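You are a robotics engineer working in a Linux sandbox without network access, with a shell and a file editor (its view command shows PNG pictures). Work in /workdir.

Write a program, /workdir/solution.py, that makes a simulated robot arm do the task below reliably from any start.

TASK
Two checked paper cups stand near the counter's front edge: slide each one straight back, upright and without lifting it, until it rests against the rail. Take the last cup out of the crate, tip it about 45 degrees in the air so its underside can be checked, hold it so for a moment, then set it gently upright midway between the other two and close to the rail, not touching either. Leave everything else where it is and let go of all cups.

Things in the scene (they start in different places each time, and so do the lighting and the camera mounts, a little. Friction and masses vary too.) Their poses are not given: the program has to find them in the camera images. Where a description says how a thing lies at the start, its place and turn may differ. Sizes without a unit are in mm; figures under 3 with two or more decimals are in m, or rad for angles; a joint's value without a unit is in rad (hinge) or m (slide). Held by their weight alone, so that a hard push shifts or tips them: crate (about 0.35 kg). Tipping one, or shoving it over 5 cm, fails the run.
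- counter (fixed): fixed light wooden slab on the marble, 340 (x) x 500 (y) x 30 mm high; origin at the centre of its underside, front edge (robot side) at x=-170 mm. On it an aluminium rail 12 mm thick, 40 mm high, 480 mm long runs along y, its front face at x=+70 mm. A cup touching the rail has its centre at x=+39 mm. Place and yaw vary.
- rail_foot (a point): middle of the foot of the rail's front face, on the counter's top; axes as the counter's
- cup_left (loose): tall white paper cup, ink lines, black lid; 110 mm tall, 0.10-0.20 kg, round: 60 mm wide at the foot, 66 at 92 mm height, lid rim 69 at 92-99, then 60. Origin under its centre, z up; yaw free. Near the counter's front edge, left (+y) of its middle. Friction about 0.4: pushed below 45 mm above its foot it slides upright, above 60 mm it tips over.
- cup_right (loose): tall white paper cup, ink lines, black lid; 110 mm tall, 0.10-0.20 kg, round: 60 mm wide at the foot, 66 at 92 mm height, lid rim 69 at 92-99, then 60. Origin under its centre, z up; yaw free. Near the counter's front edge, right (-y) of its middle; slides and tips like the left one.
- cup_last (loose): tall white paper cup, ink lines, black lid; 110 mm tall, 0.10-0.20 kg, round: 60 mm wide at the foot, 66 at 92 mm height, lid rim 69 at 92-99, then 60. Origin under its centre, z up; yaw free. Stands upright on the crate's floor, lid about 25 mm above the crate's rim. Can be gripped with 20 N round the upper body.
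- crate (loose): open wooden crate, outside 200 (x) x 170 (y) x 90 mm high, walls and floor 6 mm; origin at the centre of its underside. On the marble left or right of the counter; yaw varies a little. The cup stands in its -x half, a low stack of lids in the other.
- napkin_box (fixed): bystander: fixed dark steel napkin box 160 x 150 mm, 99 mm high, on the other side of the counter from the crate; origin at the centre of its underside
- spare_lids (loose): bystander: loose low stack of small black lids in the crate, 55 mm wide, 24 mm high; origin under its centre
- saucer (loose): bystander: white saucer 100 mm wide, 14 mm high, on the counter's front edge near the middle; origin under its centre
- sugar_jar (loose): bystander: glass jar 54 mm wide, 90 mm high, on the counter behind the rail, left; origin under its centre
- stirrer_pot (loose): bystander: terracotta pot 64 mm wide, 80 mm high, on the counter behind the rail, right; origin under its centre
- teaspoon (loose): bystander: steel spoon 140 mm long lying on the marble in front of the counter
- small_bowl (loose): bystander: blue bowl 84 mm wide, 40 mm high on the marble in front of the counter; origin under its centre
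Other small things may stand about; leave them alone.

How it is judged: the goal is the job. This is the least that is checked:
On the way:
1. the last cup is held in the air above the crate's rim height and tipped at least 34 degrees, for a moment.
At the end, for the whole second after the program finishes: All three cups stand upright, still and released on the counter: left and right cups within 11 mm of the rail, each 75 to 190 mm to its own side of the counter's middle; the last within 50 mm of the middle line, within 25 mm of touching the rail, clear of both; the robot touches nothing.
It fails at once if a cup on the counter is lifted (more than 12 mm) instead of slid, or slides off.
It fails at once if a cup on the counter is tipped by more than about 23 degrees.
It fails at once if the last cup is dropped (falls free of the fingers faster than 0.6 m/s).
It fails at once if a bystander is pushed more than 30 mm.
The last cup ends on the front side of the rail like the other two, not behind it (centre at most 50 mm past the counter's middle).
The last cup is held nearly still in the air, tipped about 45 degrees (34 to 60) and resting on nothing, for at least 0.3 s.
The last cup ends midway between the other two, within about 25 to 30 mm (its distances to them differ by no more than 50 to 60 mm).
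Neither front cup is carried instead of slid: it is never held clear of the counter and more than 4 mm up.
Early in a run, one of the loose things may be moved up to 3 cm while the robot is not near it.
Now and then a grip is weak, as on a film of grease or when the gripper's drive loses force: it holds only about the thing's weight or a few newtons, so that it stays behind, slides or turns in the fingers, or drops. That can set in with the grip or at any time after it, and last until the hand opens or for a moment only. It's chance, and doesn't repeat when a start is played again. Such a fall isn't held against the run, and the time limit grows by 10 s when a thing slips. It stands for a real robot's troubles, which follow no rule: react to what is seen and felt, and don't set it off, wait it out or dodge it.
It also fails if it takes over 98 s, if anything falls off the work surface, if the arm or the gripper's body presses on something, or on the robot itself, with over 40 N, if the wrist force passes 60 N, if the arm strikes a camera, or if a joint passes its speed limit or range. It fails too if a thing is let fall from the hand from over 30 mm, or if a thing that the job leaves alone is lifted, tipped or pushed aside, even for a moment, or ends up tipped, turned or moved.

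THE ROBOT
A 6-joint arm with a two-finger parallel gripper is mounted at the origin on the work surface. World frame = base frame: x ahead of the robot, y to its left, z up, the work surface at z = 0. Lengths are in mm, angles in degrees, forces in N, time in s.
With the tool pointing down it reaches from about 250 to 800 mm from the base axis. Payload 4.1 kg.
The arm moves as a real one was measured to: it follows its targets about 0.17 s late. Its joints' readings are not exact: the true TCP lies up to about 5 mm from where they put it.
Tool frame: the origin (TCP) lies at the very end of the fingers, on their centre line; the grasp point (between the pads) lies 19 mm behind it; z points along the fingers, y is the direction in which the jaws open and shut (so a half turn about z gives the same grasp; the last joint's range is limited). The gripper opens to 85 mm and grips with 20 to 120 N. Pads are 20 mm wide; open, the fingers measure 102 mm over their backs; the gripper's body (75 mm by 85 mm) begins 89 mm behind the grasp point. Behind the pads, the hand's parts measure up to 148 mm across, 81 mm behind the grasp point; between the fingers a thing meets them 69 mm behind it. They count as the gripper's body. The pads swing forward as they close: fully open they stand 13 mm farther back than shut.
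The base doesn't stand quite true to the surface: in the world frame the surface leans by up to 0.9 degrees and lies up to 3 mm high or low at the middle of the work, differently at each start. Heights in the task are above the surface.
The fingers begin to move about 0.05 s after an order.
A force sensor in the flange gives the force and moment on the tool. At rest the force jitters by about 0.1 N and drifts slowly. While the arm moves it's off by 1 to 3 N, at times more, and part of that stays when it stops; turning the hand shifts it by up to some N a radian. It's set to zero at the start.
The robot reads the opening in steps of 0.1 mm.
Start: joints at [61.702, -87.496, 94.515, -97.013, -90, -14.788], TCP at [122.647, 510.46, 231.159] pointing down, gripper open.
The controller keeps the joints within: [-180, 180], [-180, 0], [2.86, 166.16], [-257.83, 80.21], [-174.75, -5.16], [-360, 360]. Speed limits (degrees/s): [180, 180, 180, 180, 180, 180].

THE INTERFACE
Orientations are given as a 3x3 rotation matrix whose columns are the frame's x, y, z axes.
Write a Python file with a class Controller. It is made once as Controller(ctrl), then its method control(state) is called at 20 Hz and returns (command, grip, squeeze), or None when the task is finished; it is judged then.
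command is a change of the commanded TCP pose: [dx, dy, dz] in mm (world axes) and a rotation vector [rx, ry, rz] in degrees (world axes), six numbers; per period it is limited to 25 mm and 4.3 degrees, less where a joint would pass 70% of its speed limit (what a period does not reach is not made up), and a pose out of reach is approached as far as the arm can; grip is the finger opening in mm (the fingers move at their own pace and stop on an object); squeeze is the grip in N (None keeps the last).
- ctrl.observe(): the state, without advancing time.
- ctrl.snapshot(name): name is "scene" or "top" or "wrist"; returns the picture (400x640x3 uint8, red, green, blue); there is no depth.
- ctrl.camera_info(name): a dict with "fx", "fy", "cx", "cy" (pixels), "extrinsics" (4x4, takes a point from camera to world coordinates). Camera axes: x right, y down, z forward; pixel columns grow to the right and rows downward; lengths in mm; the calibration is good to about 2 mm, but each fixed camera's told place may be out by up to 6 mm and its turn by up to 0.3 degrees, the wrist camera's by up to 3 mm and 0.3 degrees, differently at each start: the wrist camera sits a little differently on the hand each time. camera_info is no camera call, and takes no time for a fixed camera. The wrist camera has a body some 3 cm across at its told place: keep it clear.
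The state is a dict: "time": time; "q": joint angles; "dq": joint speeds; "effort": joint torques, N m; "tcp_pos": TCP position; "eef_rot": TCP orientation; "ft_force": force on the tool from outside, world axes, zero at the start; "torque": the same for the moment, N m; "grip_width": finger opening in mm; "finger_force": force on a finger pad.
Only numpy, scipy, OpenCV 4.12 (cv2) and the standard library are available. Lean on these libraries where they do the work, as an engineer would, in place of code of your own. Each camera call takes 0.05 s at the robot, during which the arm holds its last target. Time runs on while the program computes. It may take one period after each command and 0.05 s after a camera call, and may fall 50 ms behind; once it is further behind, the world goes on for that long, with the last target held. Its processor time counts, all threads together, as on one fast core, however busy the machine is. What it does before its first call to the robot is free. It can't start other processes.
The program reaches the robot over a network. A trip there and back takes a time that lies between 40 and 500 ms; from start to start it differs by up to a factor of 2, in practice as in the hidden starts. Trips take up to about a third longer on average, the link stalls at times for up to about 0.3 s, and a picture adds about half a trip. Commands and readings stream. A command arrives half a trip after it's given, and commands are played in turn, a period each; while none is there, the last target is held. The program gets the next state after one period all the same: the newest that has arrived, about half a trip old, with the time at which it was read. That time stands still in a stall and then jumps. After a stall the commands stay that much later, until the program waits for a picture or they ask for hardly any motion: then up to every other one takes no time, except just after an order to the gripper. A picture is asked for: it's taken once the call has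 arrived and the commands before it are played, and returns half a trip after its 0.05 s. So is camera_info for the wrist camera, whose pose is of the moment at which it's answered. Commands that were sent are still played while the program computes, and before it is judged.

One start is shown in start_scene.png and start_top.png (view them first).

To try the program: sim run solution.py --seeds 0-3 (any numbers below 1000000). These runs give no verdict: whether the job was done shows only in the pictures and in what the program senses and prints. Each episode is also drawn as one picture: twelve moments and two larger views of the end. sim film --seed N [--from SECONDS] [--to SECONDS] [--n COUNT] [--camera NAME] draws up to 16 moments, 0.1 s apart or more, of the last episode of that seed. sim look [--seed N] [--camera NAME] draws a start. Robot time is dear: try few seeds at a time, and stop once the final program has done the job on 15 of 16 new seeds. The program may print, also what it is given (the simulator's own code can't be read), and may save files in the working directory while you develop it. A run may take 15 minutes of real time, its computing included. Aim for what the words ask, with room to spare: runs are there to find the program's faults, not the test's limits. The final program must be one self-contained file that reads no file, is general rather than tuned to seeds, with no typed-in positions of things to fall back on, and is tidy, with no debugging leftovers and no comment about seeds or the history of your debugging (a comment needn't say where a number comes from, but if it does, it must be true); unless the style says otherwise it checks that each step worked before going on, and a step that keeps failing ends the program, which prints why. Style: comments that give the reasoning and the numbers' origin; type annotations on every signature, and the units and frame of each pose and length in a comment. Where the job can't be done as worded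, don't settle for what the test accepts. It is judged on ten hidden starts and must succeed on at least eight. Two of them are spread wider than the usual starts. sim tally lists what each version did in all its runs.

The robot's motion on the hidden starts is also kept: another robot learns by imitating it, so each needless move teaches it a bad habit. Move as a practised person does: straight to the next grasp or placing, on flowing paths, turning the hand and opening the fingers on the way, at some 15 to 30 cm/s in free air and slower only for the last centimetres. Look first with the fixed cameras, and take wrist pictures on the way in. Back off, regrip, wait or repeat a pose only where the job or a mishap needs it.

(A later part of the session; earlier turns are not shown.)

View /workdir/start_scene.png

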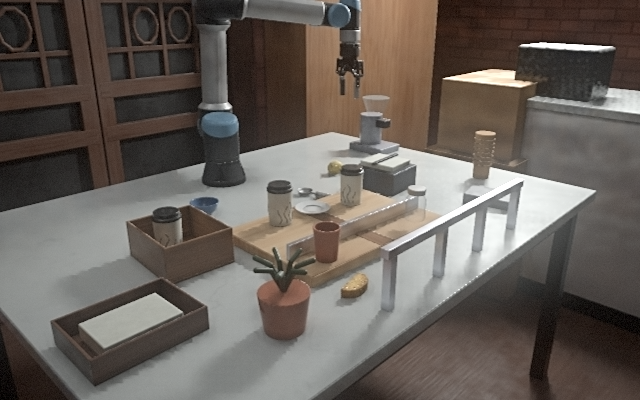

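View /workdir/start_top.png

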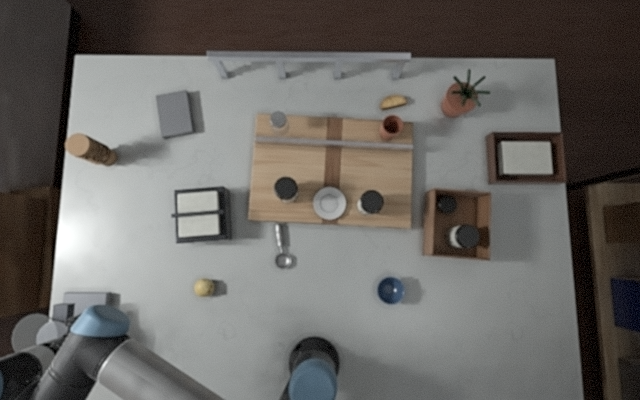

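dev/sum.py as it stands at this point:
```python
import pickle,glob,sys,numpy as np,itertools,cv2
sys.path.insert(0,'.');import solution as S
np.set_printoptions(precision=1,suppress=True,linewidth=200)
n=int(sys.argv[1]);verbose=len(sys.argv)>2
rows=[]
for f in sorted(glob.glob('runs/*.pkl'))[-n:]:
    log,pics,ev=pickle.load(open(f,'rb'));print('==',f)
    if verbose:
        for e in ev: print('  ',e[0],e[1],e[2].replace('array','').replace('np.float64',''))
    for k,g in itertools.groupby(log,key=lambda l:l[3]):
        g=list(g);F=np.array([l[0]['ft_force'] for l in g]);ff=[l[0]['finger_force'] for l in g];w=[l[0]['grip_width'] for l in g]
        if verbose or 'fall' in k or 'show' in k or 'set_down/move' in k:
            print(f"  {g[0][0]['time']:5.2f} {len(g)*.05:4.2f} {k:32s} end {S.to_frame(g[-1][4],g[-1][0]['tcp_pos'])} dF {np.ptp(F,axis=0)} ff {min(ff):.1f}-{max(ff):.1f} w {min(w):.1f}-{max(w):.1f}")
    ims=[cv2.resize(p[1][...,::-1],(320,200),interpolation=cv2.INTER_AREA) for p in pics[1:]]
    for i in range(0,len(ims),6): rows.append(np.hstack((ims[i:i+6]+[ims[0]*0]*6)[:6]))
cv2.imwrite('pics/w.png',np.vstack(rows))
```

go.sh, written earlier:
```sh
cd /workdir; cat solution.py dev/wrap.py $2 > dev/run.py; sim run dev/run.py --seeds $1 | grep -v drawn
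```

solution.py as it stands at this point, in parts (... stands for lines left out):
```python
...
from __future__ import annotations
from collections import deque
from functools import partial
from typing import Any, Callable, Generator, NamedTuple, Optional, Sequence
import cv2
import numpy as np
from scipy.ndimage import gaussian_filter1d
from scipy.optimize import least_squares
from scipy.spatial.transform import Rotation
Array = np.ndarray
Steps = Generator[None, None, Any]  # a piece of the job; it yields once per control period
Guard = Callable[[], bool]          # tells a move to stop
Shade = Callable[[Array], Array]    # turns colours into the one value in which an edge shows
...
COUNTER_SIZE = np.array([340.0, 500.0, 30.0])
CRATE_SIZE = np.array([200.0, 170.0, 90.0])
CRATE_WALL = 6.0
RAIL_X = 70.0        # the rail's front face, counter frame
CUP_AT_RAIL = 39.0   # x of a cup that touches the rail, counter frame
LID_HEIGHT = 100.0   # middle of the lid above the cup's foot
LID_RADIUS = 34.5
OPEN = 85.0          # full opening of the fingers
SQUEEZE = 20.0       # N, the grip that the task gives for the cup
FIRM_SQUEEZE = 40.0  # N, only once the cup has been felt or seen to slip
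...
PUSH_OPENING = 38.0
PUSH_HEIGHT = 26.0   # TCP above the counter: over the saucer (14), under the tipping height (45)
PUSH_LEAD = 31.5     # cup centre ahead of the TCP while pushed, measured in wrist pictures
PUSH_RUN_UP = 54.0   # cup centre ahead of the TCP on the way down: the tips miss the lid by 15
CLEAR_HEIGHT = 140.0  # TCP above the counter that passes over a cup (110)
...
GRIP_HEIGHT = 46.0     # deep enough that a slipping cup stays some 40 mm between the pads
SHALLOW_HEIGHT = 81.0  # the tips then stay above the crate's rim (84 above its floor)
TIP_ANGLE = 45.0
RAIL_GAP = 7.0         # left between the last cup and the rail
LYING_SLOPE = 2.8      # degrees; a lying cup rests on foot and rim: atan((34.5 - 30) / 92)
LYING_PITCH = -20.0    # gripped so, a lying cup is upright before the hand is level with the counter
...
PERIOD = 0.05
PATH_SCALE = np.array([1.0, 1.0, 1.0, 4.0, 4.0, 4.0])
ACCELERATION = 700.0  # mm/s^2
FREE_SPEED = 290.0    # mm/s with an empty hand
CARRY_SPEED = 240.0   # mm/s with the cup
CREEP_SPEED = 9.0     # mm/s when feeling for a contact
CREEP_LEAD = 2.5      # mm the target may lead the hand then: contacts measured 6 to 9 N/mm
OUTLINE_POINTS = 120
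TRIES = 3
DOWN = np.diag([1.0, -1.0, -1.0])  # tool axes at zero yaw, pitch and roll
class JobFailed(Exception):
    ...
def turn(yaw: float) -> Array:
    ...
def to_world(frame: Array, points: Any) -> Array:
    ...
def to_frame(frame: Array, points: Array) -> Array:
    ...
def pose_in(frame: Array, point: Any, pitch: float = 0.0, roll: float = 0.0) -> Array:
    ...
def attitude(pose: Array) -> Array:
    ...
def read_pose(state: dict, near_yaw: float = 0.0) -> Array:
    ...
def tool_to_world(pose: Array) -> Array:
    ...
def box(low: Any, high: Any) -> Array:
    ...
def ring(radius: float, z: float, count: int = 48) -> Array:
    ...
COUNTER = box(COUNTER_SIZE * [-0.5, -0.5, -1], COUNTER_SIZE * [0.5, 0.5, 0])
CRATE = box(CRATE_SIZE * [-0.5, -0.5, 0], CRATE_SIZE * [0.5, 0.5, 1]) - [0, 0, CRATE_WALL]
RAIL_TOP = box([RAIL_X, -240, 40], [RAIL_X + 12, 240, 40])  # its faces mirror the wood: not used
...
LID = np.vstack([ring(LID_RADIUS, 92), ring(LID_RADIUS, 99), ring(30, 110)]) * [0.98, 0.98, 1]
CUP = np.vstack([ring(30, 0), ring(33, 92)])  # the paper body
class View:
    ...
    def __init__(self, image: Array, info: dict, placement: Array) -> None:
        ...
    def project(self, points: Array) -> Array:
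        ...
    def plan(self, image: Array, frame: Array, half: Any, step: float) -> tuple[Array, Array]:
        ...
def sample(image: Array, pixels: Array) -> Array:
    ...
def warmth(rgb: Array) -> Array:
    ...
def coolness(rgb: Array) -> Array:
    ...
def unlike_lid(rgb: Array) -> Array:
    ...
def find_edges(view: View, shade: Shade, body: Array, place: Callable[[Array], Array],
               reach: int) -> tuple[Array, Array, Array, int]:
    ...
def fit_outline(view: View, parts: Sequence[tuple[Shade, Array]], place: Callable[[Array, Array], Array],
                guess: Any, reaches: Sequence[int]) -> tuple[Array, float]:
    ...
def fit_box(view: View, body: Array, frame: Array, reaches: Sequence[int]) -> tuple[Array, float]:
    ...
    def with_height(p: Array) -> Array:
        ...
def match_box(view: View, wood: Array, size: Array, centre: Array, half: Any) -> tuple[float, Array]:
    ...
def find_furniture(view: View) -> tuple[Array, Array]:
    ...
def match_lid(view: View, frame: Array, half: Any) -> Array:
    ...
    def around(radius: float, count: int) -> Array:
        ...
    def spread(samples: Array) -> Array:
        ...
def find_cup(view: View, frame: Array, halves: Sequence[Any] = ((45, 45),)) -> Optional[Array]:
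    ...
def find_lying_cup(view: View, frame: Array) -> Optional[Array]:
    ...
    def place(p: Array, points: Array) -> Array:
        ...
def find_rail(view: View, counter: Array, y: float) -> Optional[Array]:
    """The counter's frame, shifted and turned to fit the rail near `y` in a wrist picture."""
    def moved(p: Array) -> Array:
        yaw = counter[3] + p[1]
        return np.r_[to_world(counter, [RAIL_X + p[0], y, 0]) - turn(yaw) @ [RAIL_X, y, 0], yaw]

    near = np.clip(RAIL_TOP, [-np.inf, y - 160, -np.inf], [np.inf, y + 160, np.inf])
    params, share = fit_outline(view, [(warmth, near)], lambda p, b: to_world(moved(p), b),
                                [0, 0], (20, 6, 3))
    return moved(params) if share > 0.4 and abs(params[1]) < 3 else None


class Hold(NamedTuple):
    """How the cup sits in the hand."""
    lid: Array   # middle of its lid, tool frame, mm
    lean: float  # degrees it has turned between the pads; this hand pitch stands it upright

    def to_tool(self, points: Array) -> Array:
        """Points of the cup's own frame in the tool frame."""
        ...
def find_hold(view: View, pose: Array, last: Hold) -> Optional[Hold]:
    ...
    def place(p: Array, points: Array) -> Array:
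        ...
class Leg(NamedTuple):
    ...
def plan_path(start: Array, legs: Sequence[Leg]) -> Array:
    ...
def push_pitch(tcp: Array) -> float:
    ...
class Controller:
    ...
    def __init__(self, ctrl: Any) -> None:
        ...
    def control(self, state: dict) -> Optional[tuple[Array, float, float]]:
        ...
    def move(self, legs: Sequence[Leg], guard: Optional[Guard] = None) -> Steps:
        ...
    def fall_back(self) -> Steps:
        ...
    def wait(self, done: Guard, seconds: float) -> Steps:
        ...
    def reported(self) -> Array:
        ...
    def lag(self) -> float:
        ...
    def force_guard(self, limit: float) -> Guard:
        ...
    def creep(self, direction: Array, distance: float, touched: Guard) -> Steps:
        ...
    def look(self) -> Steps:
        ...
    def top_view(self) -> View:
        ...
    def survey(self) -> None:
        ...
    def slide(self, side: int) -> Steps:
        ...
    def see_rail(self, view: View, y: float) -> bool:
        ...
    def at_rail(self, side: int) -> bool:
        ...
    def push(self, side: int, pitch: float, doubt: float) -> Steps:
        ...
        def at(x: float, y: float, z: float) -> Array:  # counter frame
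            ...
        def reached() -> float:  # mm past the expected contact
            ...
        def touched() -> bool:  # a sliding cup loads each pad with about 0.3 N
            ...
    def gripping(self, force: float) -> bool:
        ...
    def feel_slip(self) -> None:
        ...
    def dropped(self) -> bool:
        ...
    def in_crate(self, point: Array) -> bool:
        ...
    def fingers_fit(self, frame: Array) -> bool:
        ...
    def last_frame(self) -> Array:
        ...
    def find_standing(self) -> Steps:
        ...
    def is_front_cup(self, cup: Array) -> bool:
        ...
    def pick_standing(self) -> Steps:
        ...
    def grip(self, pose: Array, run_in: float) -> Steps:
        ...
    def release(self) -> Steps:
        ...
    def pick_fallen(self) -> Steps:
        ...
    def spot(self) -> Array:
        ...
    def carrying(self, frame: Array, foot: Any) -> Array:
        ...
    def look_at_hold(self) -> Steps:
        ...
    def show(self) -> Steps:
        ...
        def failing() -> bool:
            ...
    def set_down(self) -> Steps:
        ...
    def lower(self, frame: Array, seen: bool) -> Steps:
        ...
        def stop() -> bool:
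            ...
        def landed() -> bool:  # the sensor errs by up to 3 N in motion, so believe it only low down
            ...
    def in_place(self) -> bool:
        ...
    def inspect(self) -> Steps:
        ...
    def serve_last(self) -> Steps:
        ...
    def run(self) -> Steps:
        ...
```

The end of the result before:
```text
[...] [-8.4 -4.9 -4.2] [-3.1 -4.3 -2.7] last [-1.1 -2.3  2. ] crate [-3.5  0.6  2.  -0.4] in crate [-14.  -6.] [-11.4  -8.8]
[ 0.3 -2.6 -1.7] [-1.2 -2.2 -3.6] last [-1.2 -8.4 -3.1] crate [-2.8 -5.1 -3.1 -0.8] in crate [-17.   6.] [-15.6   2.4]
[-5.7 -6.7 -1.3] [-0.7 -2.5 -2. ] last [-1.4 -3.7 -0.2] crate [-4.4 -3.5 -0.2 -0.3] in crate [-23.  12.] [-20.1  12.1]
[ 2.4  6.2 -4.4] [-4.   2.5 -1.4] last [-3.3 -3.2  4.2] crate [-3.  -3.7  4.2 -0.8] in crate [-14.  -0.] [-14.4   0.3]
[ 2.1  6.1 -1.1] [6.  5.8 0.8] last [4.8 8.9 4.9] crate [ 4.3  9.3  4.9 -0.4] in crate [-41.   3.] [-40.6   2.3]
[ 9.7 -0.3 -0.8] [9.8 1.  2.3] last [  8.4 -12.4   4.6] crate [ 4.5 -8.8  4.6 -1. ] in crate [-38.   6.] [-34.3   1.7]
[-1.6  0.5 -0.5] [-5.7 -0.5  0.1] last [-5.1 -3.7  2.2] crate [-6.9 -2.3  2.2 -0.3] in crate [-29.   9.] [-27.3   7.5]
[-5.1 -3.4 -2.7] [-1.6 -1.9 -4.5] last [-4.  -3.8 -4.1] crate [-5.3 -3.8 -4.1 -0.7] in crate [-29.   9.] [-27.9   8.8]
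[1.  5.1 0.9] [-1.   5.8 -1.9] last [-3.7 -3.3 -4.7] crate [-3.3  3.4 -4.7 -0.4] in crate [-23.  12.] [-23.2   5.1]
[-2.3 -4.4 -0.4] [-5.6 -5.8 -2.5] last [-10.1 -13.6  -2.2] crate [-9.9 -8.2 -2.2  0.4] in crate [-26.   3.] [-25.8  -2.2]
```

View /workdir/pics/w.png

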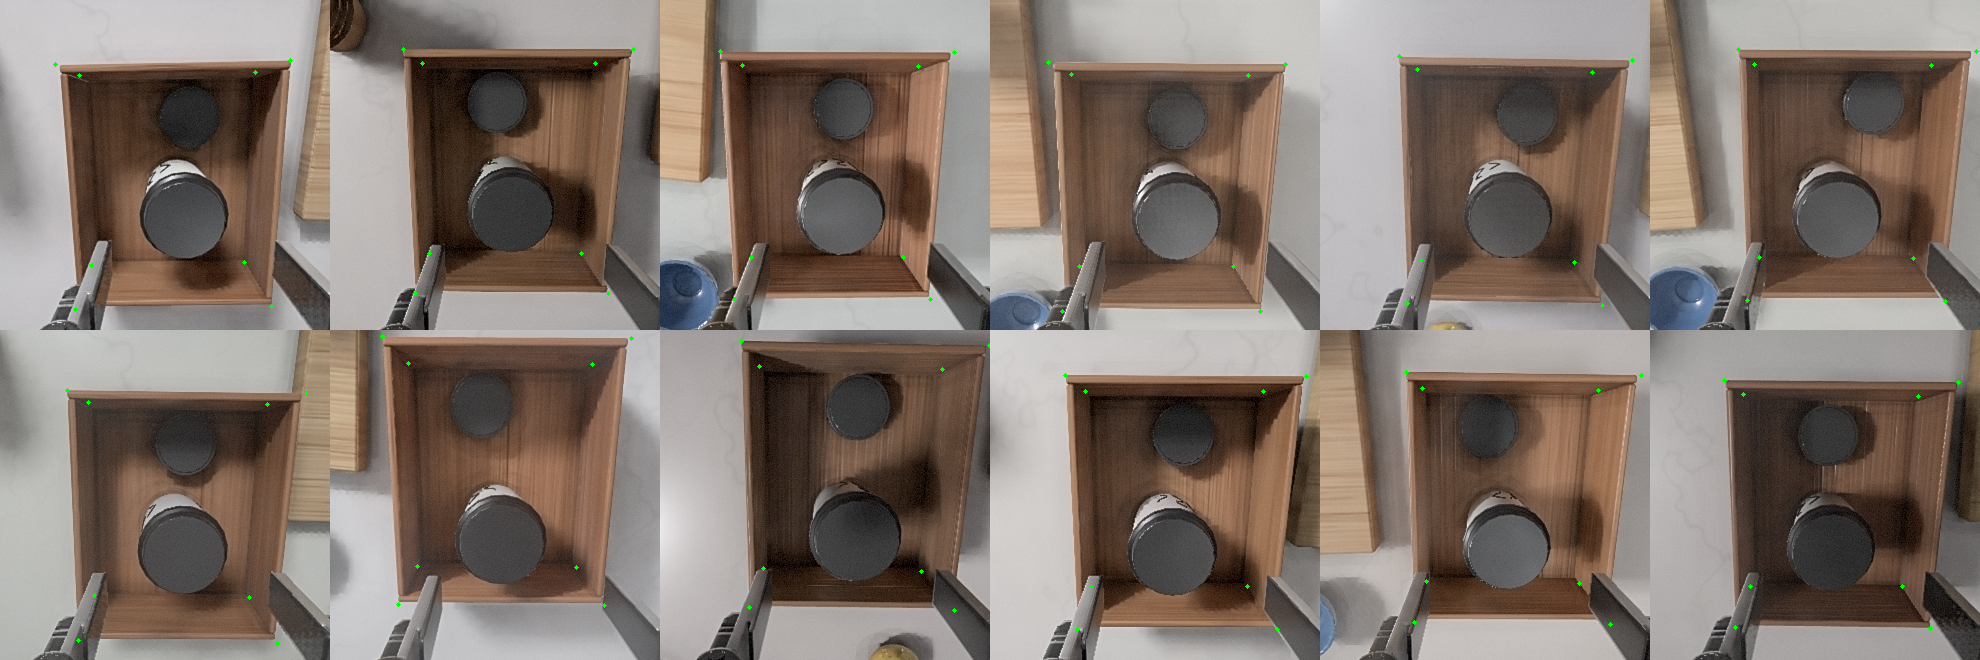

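```bash
cd /workdir; python3 - <<'E'
s=open('solution.py').read()
i=s.index('    params, share = fit_outline(view, [(warmth, near)]');j=s.index('class Hold')
s=s[:i]+'''    for shift in (0, -20, 20):
        params, share = fit_outline(view, [(warmth, near)], lambda p, b: to_world(moved(p), b),
                                    [shift, 0], (18, 6, 3))
        if share > 0.55 and abs(params[1]) < 3:  # both long edges, not just one
            return moved(params)
    return None


'''+s[j:]
open('solution.py','w').write(s)
E
cat > dev/fE.py <<'E'
_sv=Controller.survey;_ff=Controller.fingers_fit
def _s(s):
    _sv(s);s.cups[1]=s.cups[1]+[30,0,0];s.cups[-1]=s.cups[-1]+[0,30,0];s.cups[0]=s.cups[0]+[0,-30,0]
Controller.survey=_s
Controller.fingers_fit=lambda s,f:_ff(s,f) and abs(f[3]-s.crate[3])>35
E
cat > dev/fF.py <<'E'
_sv=Controller.survey
def _s(s):
    _sv(s);s.cups[1]=s.cups[1]+[-21,-21,0];s.cups[-1]=s.cups[-1]+[-30,0,0];s.cups[0]=s.cups[0]+[21,21,0];s.crate=s.crate+[21,21,0,0]
Controller.survey=_s
Controller.fingers_fit=lambda s,f:False
E
cat > dev/fG.py <<'E'
# cup let go on the way from the tip to its place
_S={'k':0}
def _fake(s,st):
    if 0<_S['k']<8: st['grip_width']=67.3;st['finger_force']=23.
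    return st
def _fault(s,st,r,n):
    if _S['k'] or ('set_down' in n and s.target[5]>-8):_S['k']+=1
    return (r[0],74.,r[2]) if 0<_S['k']<7 else r
E
(sh dev/go.sh 22 dev/fE.py; sh dev/go.sh 23 dev/fF.py; sh dev/go.sh 10 dev/fD.py; sh dev/go.sh 24 dev/fG.py) | grep -v "1 run"; python3 dev/sum.py 4 v | grep -E "==|find_|fall_back" | cut -c1-150;  sim tally | tail -5
```

View /workdir/pics/w.png

```text
seed 22: ran (28.07 s, 0.16 s of it while the program computed)
  peaks (forces smoothed over 0.04 s; joint_speed as a share of its limit): {'wrist_N': 13.25, 'joint_speed': 0.38}
  printed:
    row [array([ 38.6, 145.7,  -1.2]), array([32. ,  4.9, -0.3]), array([  39.4, -133.6,   -0.5])] True
    Done: three cups stand along the rail.
seed 23: ran (25.96 s, 0.07 s of it while the program computed)
  peaks (forces smoothed over 0.04 s; joint_speed as a share of its limit): {'wrist_N': 14.82, 'joint_speed': 0.42}
  printed:
    row [array([ 39.3, 128.5,   0.6]), array([31.5,  5. ,  1.7]), array([  39.4, -119.6,    2.2])] True
    Done: three cups stand along the rail.
seed 10: ran (59.18 s, 0.76 s of it while the program computed)
  peaks (forces smoothed over 0.04 s; joint_speed as a share of its limit): {'wrist_N': 47.7, 'joint_speed': 0.37}
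  printed:
    The last cup slipped out of the fingers.
    The last cup has fallen near x = 580, y = -148.
    The last cup was not gripped.
    The last cup has fallen near x = 580, y = -148.
    The last cup was not gripped.
    The last cup has fallen near x = 580, y = -148.
    The last cup was not gripped.
    The last cup has fallen near x = 580, y = -148.
    The last cup was not gripped.
    Stopped: the last cup could not be shown and put in its place.
seed 24: stopped at 19.98 s: the force at the wrist passed 60 N (19.98 s, 0.06 s of it while the program computed)
  peaks (forces smoothed over 0.04 s; joint_speed as a share of its limit): {'wrist_N': 66.89, 'joint_speed': 0.34}
== runs/r1799218742.10.pkl
   19.39 find_hold None
   28.4 find_lying_cup ([583.4,  54. ,  63. , -81.5])
   35.89 find_hold Hold(lid=([ 38.4,   0. , -36.2]), lean=(67.67876536935162))
   38.11 find_hold Hold(lid=([ 38.9,   0.3, -33.1]), lean=(67.45019724249825))
   7.20 0.05 slide/push/creep/fall_back       end [   8.  -114.7   25.8] dF [0. 0. 0.] ff 1.1-1.1 w 38.0-38.0
  12.92 0.05 slide/push/creep/fall_back       end [  9.3 140.6  25.8] dF [0. 0. 0.] ff 1.3-1.3 w 38.0-38.0
  40.02 0.05 serve_last/set_down/lower/creep/fall_back end [47.3 13.8 51.4] dF [0. 0. 0.] ff 23.9-23.9 w 61.9-61.9
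== runs/r1799218904.53.pkl
   20.78 find_hold Hold(lid=([ -0.3,   0.6, -52.6]), lean=(1.2208479059546564))
   23.36 find_hold Hold(lid=([ -0.3,   0.7, -52.2]), lean=(0.1457972710319151))
   6.90 0.05 slide/push/creep/fall_back       end [   7.6 -131.8   25.8] dF [0. 0. 0.] ff 1.3-1.3 w 38.0-38.0
  12.91 0.05 slide/push/creep/fall_back       end [  9.2 144.7  25.8] dF [0. 0. 0.] ff 1.3-1.3 w 38.0-38.0
  12.96 1.95 serve_last/find_standing/move    end [-181.   322.4  151. ] dF [10.9  2.7  4.3] ff 0.0-3.8 w 38.0-85.0
  14.91 0.20 serve_last/find_standing/look/look/wait end [-195.5  342.   151.8] dF [1.9 1.5 1.1] ff 0.0-0.0 w 85.0-85.0
  25.19 0.05 serve_last/set_down/lower/creep/fall_back end [32.6  7.  47.9] dF [0. 0. 0.] ff 23.3-23.3 w 67.3-67.3
== runs/r1799218948.05.pkl
   19.16 find_hold Hold(lid=([ -1.1,   0.9, -13.1]), lean=(-0.06713617213610419))
   21.51 find_hold Hold(lid=([ -0.2,   0.6, -14.4]), lean=(0.10218266352670648))
   6.78 0.05 slide/push/creep/fall_back       end [ 10.1 127.6  26. ] dF [0. 0. 0.] ff 1.0-1.0 w 38.0-38.0
  12.52 0.05 slide/push/creep/fall_back       end [   7.7 -118.7   26. ] dF [0. 0. 0.] ff 1.6-1.6 w 38.0-38.0
  12.56 2.00 serve_last/find_standing/move    end [-113.1 -331.9  146.4] dF [13.5  3.7  9.4] ff 0.0-5.2 w 38.0-85.0
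  14.57 0.25 serve_last/find_standing/look/look/wait end [-122.3 -365.6  146.2] dF [0.9 1.9 1.3] ff 0.0-0.0 w 85.0-85.0
  23.10 0.05 serve_last/set_down/lower/creep/fall_back end [32.3  4.9 88.4] dF [0. 0. 0.] ff 23.1-23.1 w 65.9-65.9
== runs/r1799219034.31.pkl
   18.31 find_hold None
   26.62 find_lying_cup None
   35.93 find_lying_cup None
   45.2 find_lying_cup None
   54.45 find_lying_cup ([ 575.4, -143.9,   59.6,  -72.9])
   6.22 0.05 slide/push/creep/fall_back       end [  9.4 142.5  25.8] dF [0. 0. 0.] ff 1.4-1.4 w 38.0-38.0
  11.58 0.05 slide/push/creep/fall_back       end [   8.5 -143.5   25.8] dF [0. 0. 0.] ff 1.2-1.2 w 38.0-38.0
  11.64 2.00 serve_last/find_standing/move    end [-149.1 -350.8  150. ] dF [12.   2.8  4.9] ff 0.0-4.0 w 38.0-85.0
  13.64 0.15 serve_last/find_standing/look/look/wait end [-157.4 -368.7  150.6] dF [0.3 1.1 1. ] ff 0.0-0.0 w 85.0-85.0
  26.62 1.15 serve_last/find_standing/move    end [-146.8 -349.7  152.5] dF [2.1 1.9 2.5] ff 0.0-0.0 w 85.0-85.0
  28.03 0.15 serve_last/find_standing/look/look/wait end [-155.6 -368.   149.2] dF [0.9 0.9 0.8] ff 0.0-0.0 w 85.0-85.0
  35.93 1.15 serve_last/find_standing/move    end [-146.8 -349.7  152.5] dF [2.9 2.4 1.9] ff 0.0-0.0 w 85.0-85.0
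  37.42 0.15 serve_last/find_standing/look/look/wait end [-155.6 -368.   149.2] dF [0.9 0.7 0.7] ff 0.0-0.0 w 85.0-85.0
  45.20 1.15 serve_last/find_standing/move    end [-146.8 -349.7  152.5] dF [2.  2.7 2. ] ff 0.0-0.0 w 85.0-85.0
  46.67 0.15 serve_last/find_standing/look/look/wait end [-155.6 -368.   149.2] dF [0.5 0.8 0.4] ff 0.0-0.0 w 85.0-85.0
  57.70 0.10 serve_last/pick_fallen/grip/fall_back end [ -53.3 -149.6   36.4] dF [4.  0.5 4.5] ff 2.9-5.1 w 85.0-85.0
version 11, dev/run.py: 1 runs, on seeds 22; peak wrist force 13 N, highest fall 0 mm, largest shift of a thing to be left alone 0 mm
version 12, dev/run.py: 1 runs, on seeds 23; peak wrist force 15 N, highest fall 0 mm, largest shift of a thing to be left alone 0 mm
version 13, dev/run.py: 1 runs, on seeds 10; peak wrist force 48 N, highest fall 55 mm, largest shift of a thing to be left alone 0 mm
version 14, dev/run.py: 1 runs, on seeds 24; peak wrist force 67 N, highest fall 44 mm, largest shift of a thing to be left alone 12 mm
The program as it stands hasn't run.
```

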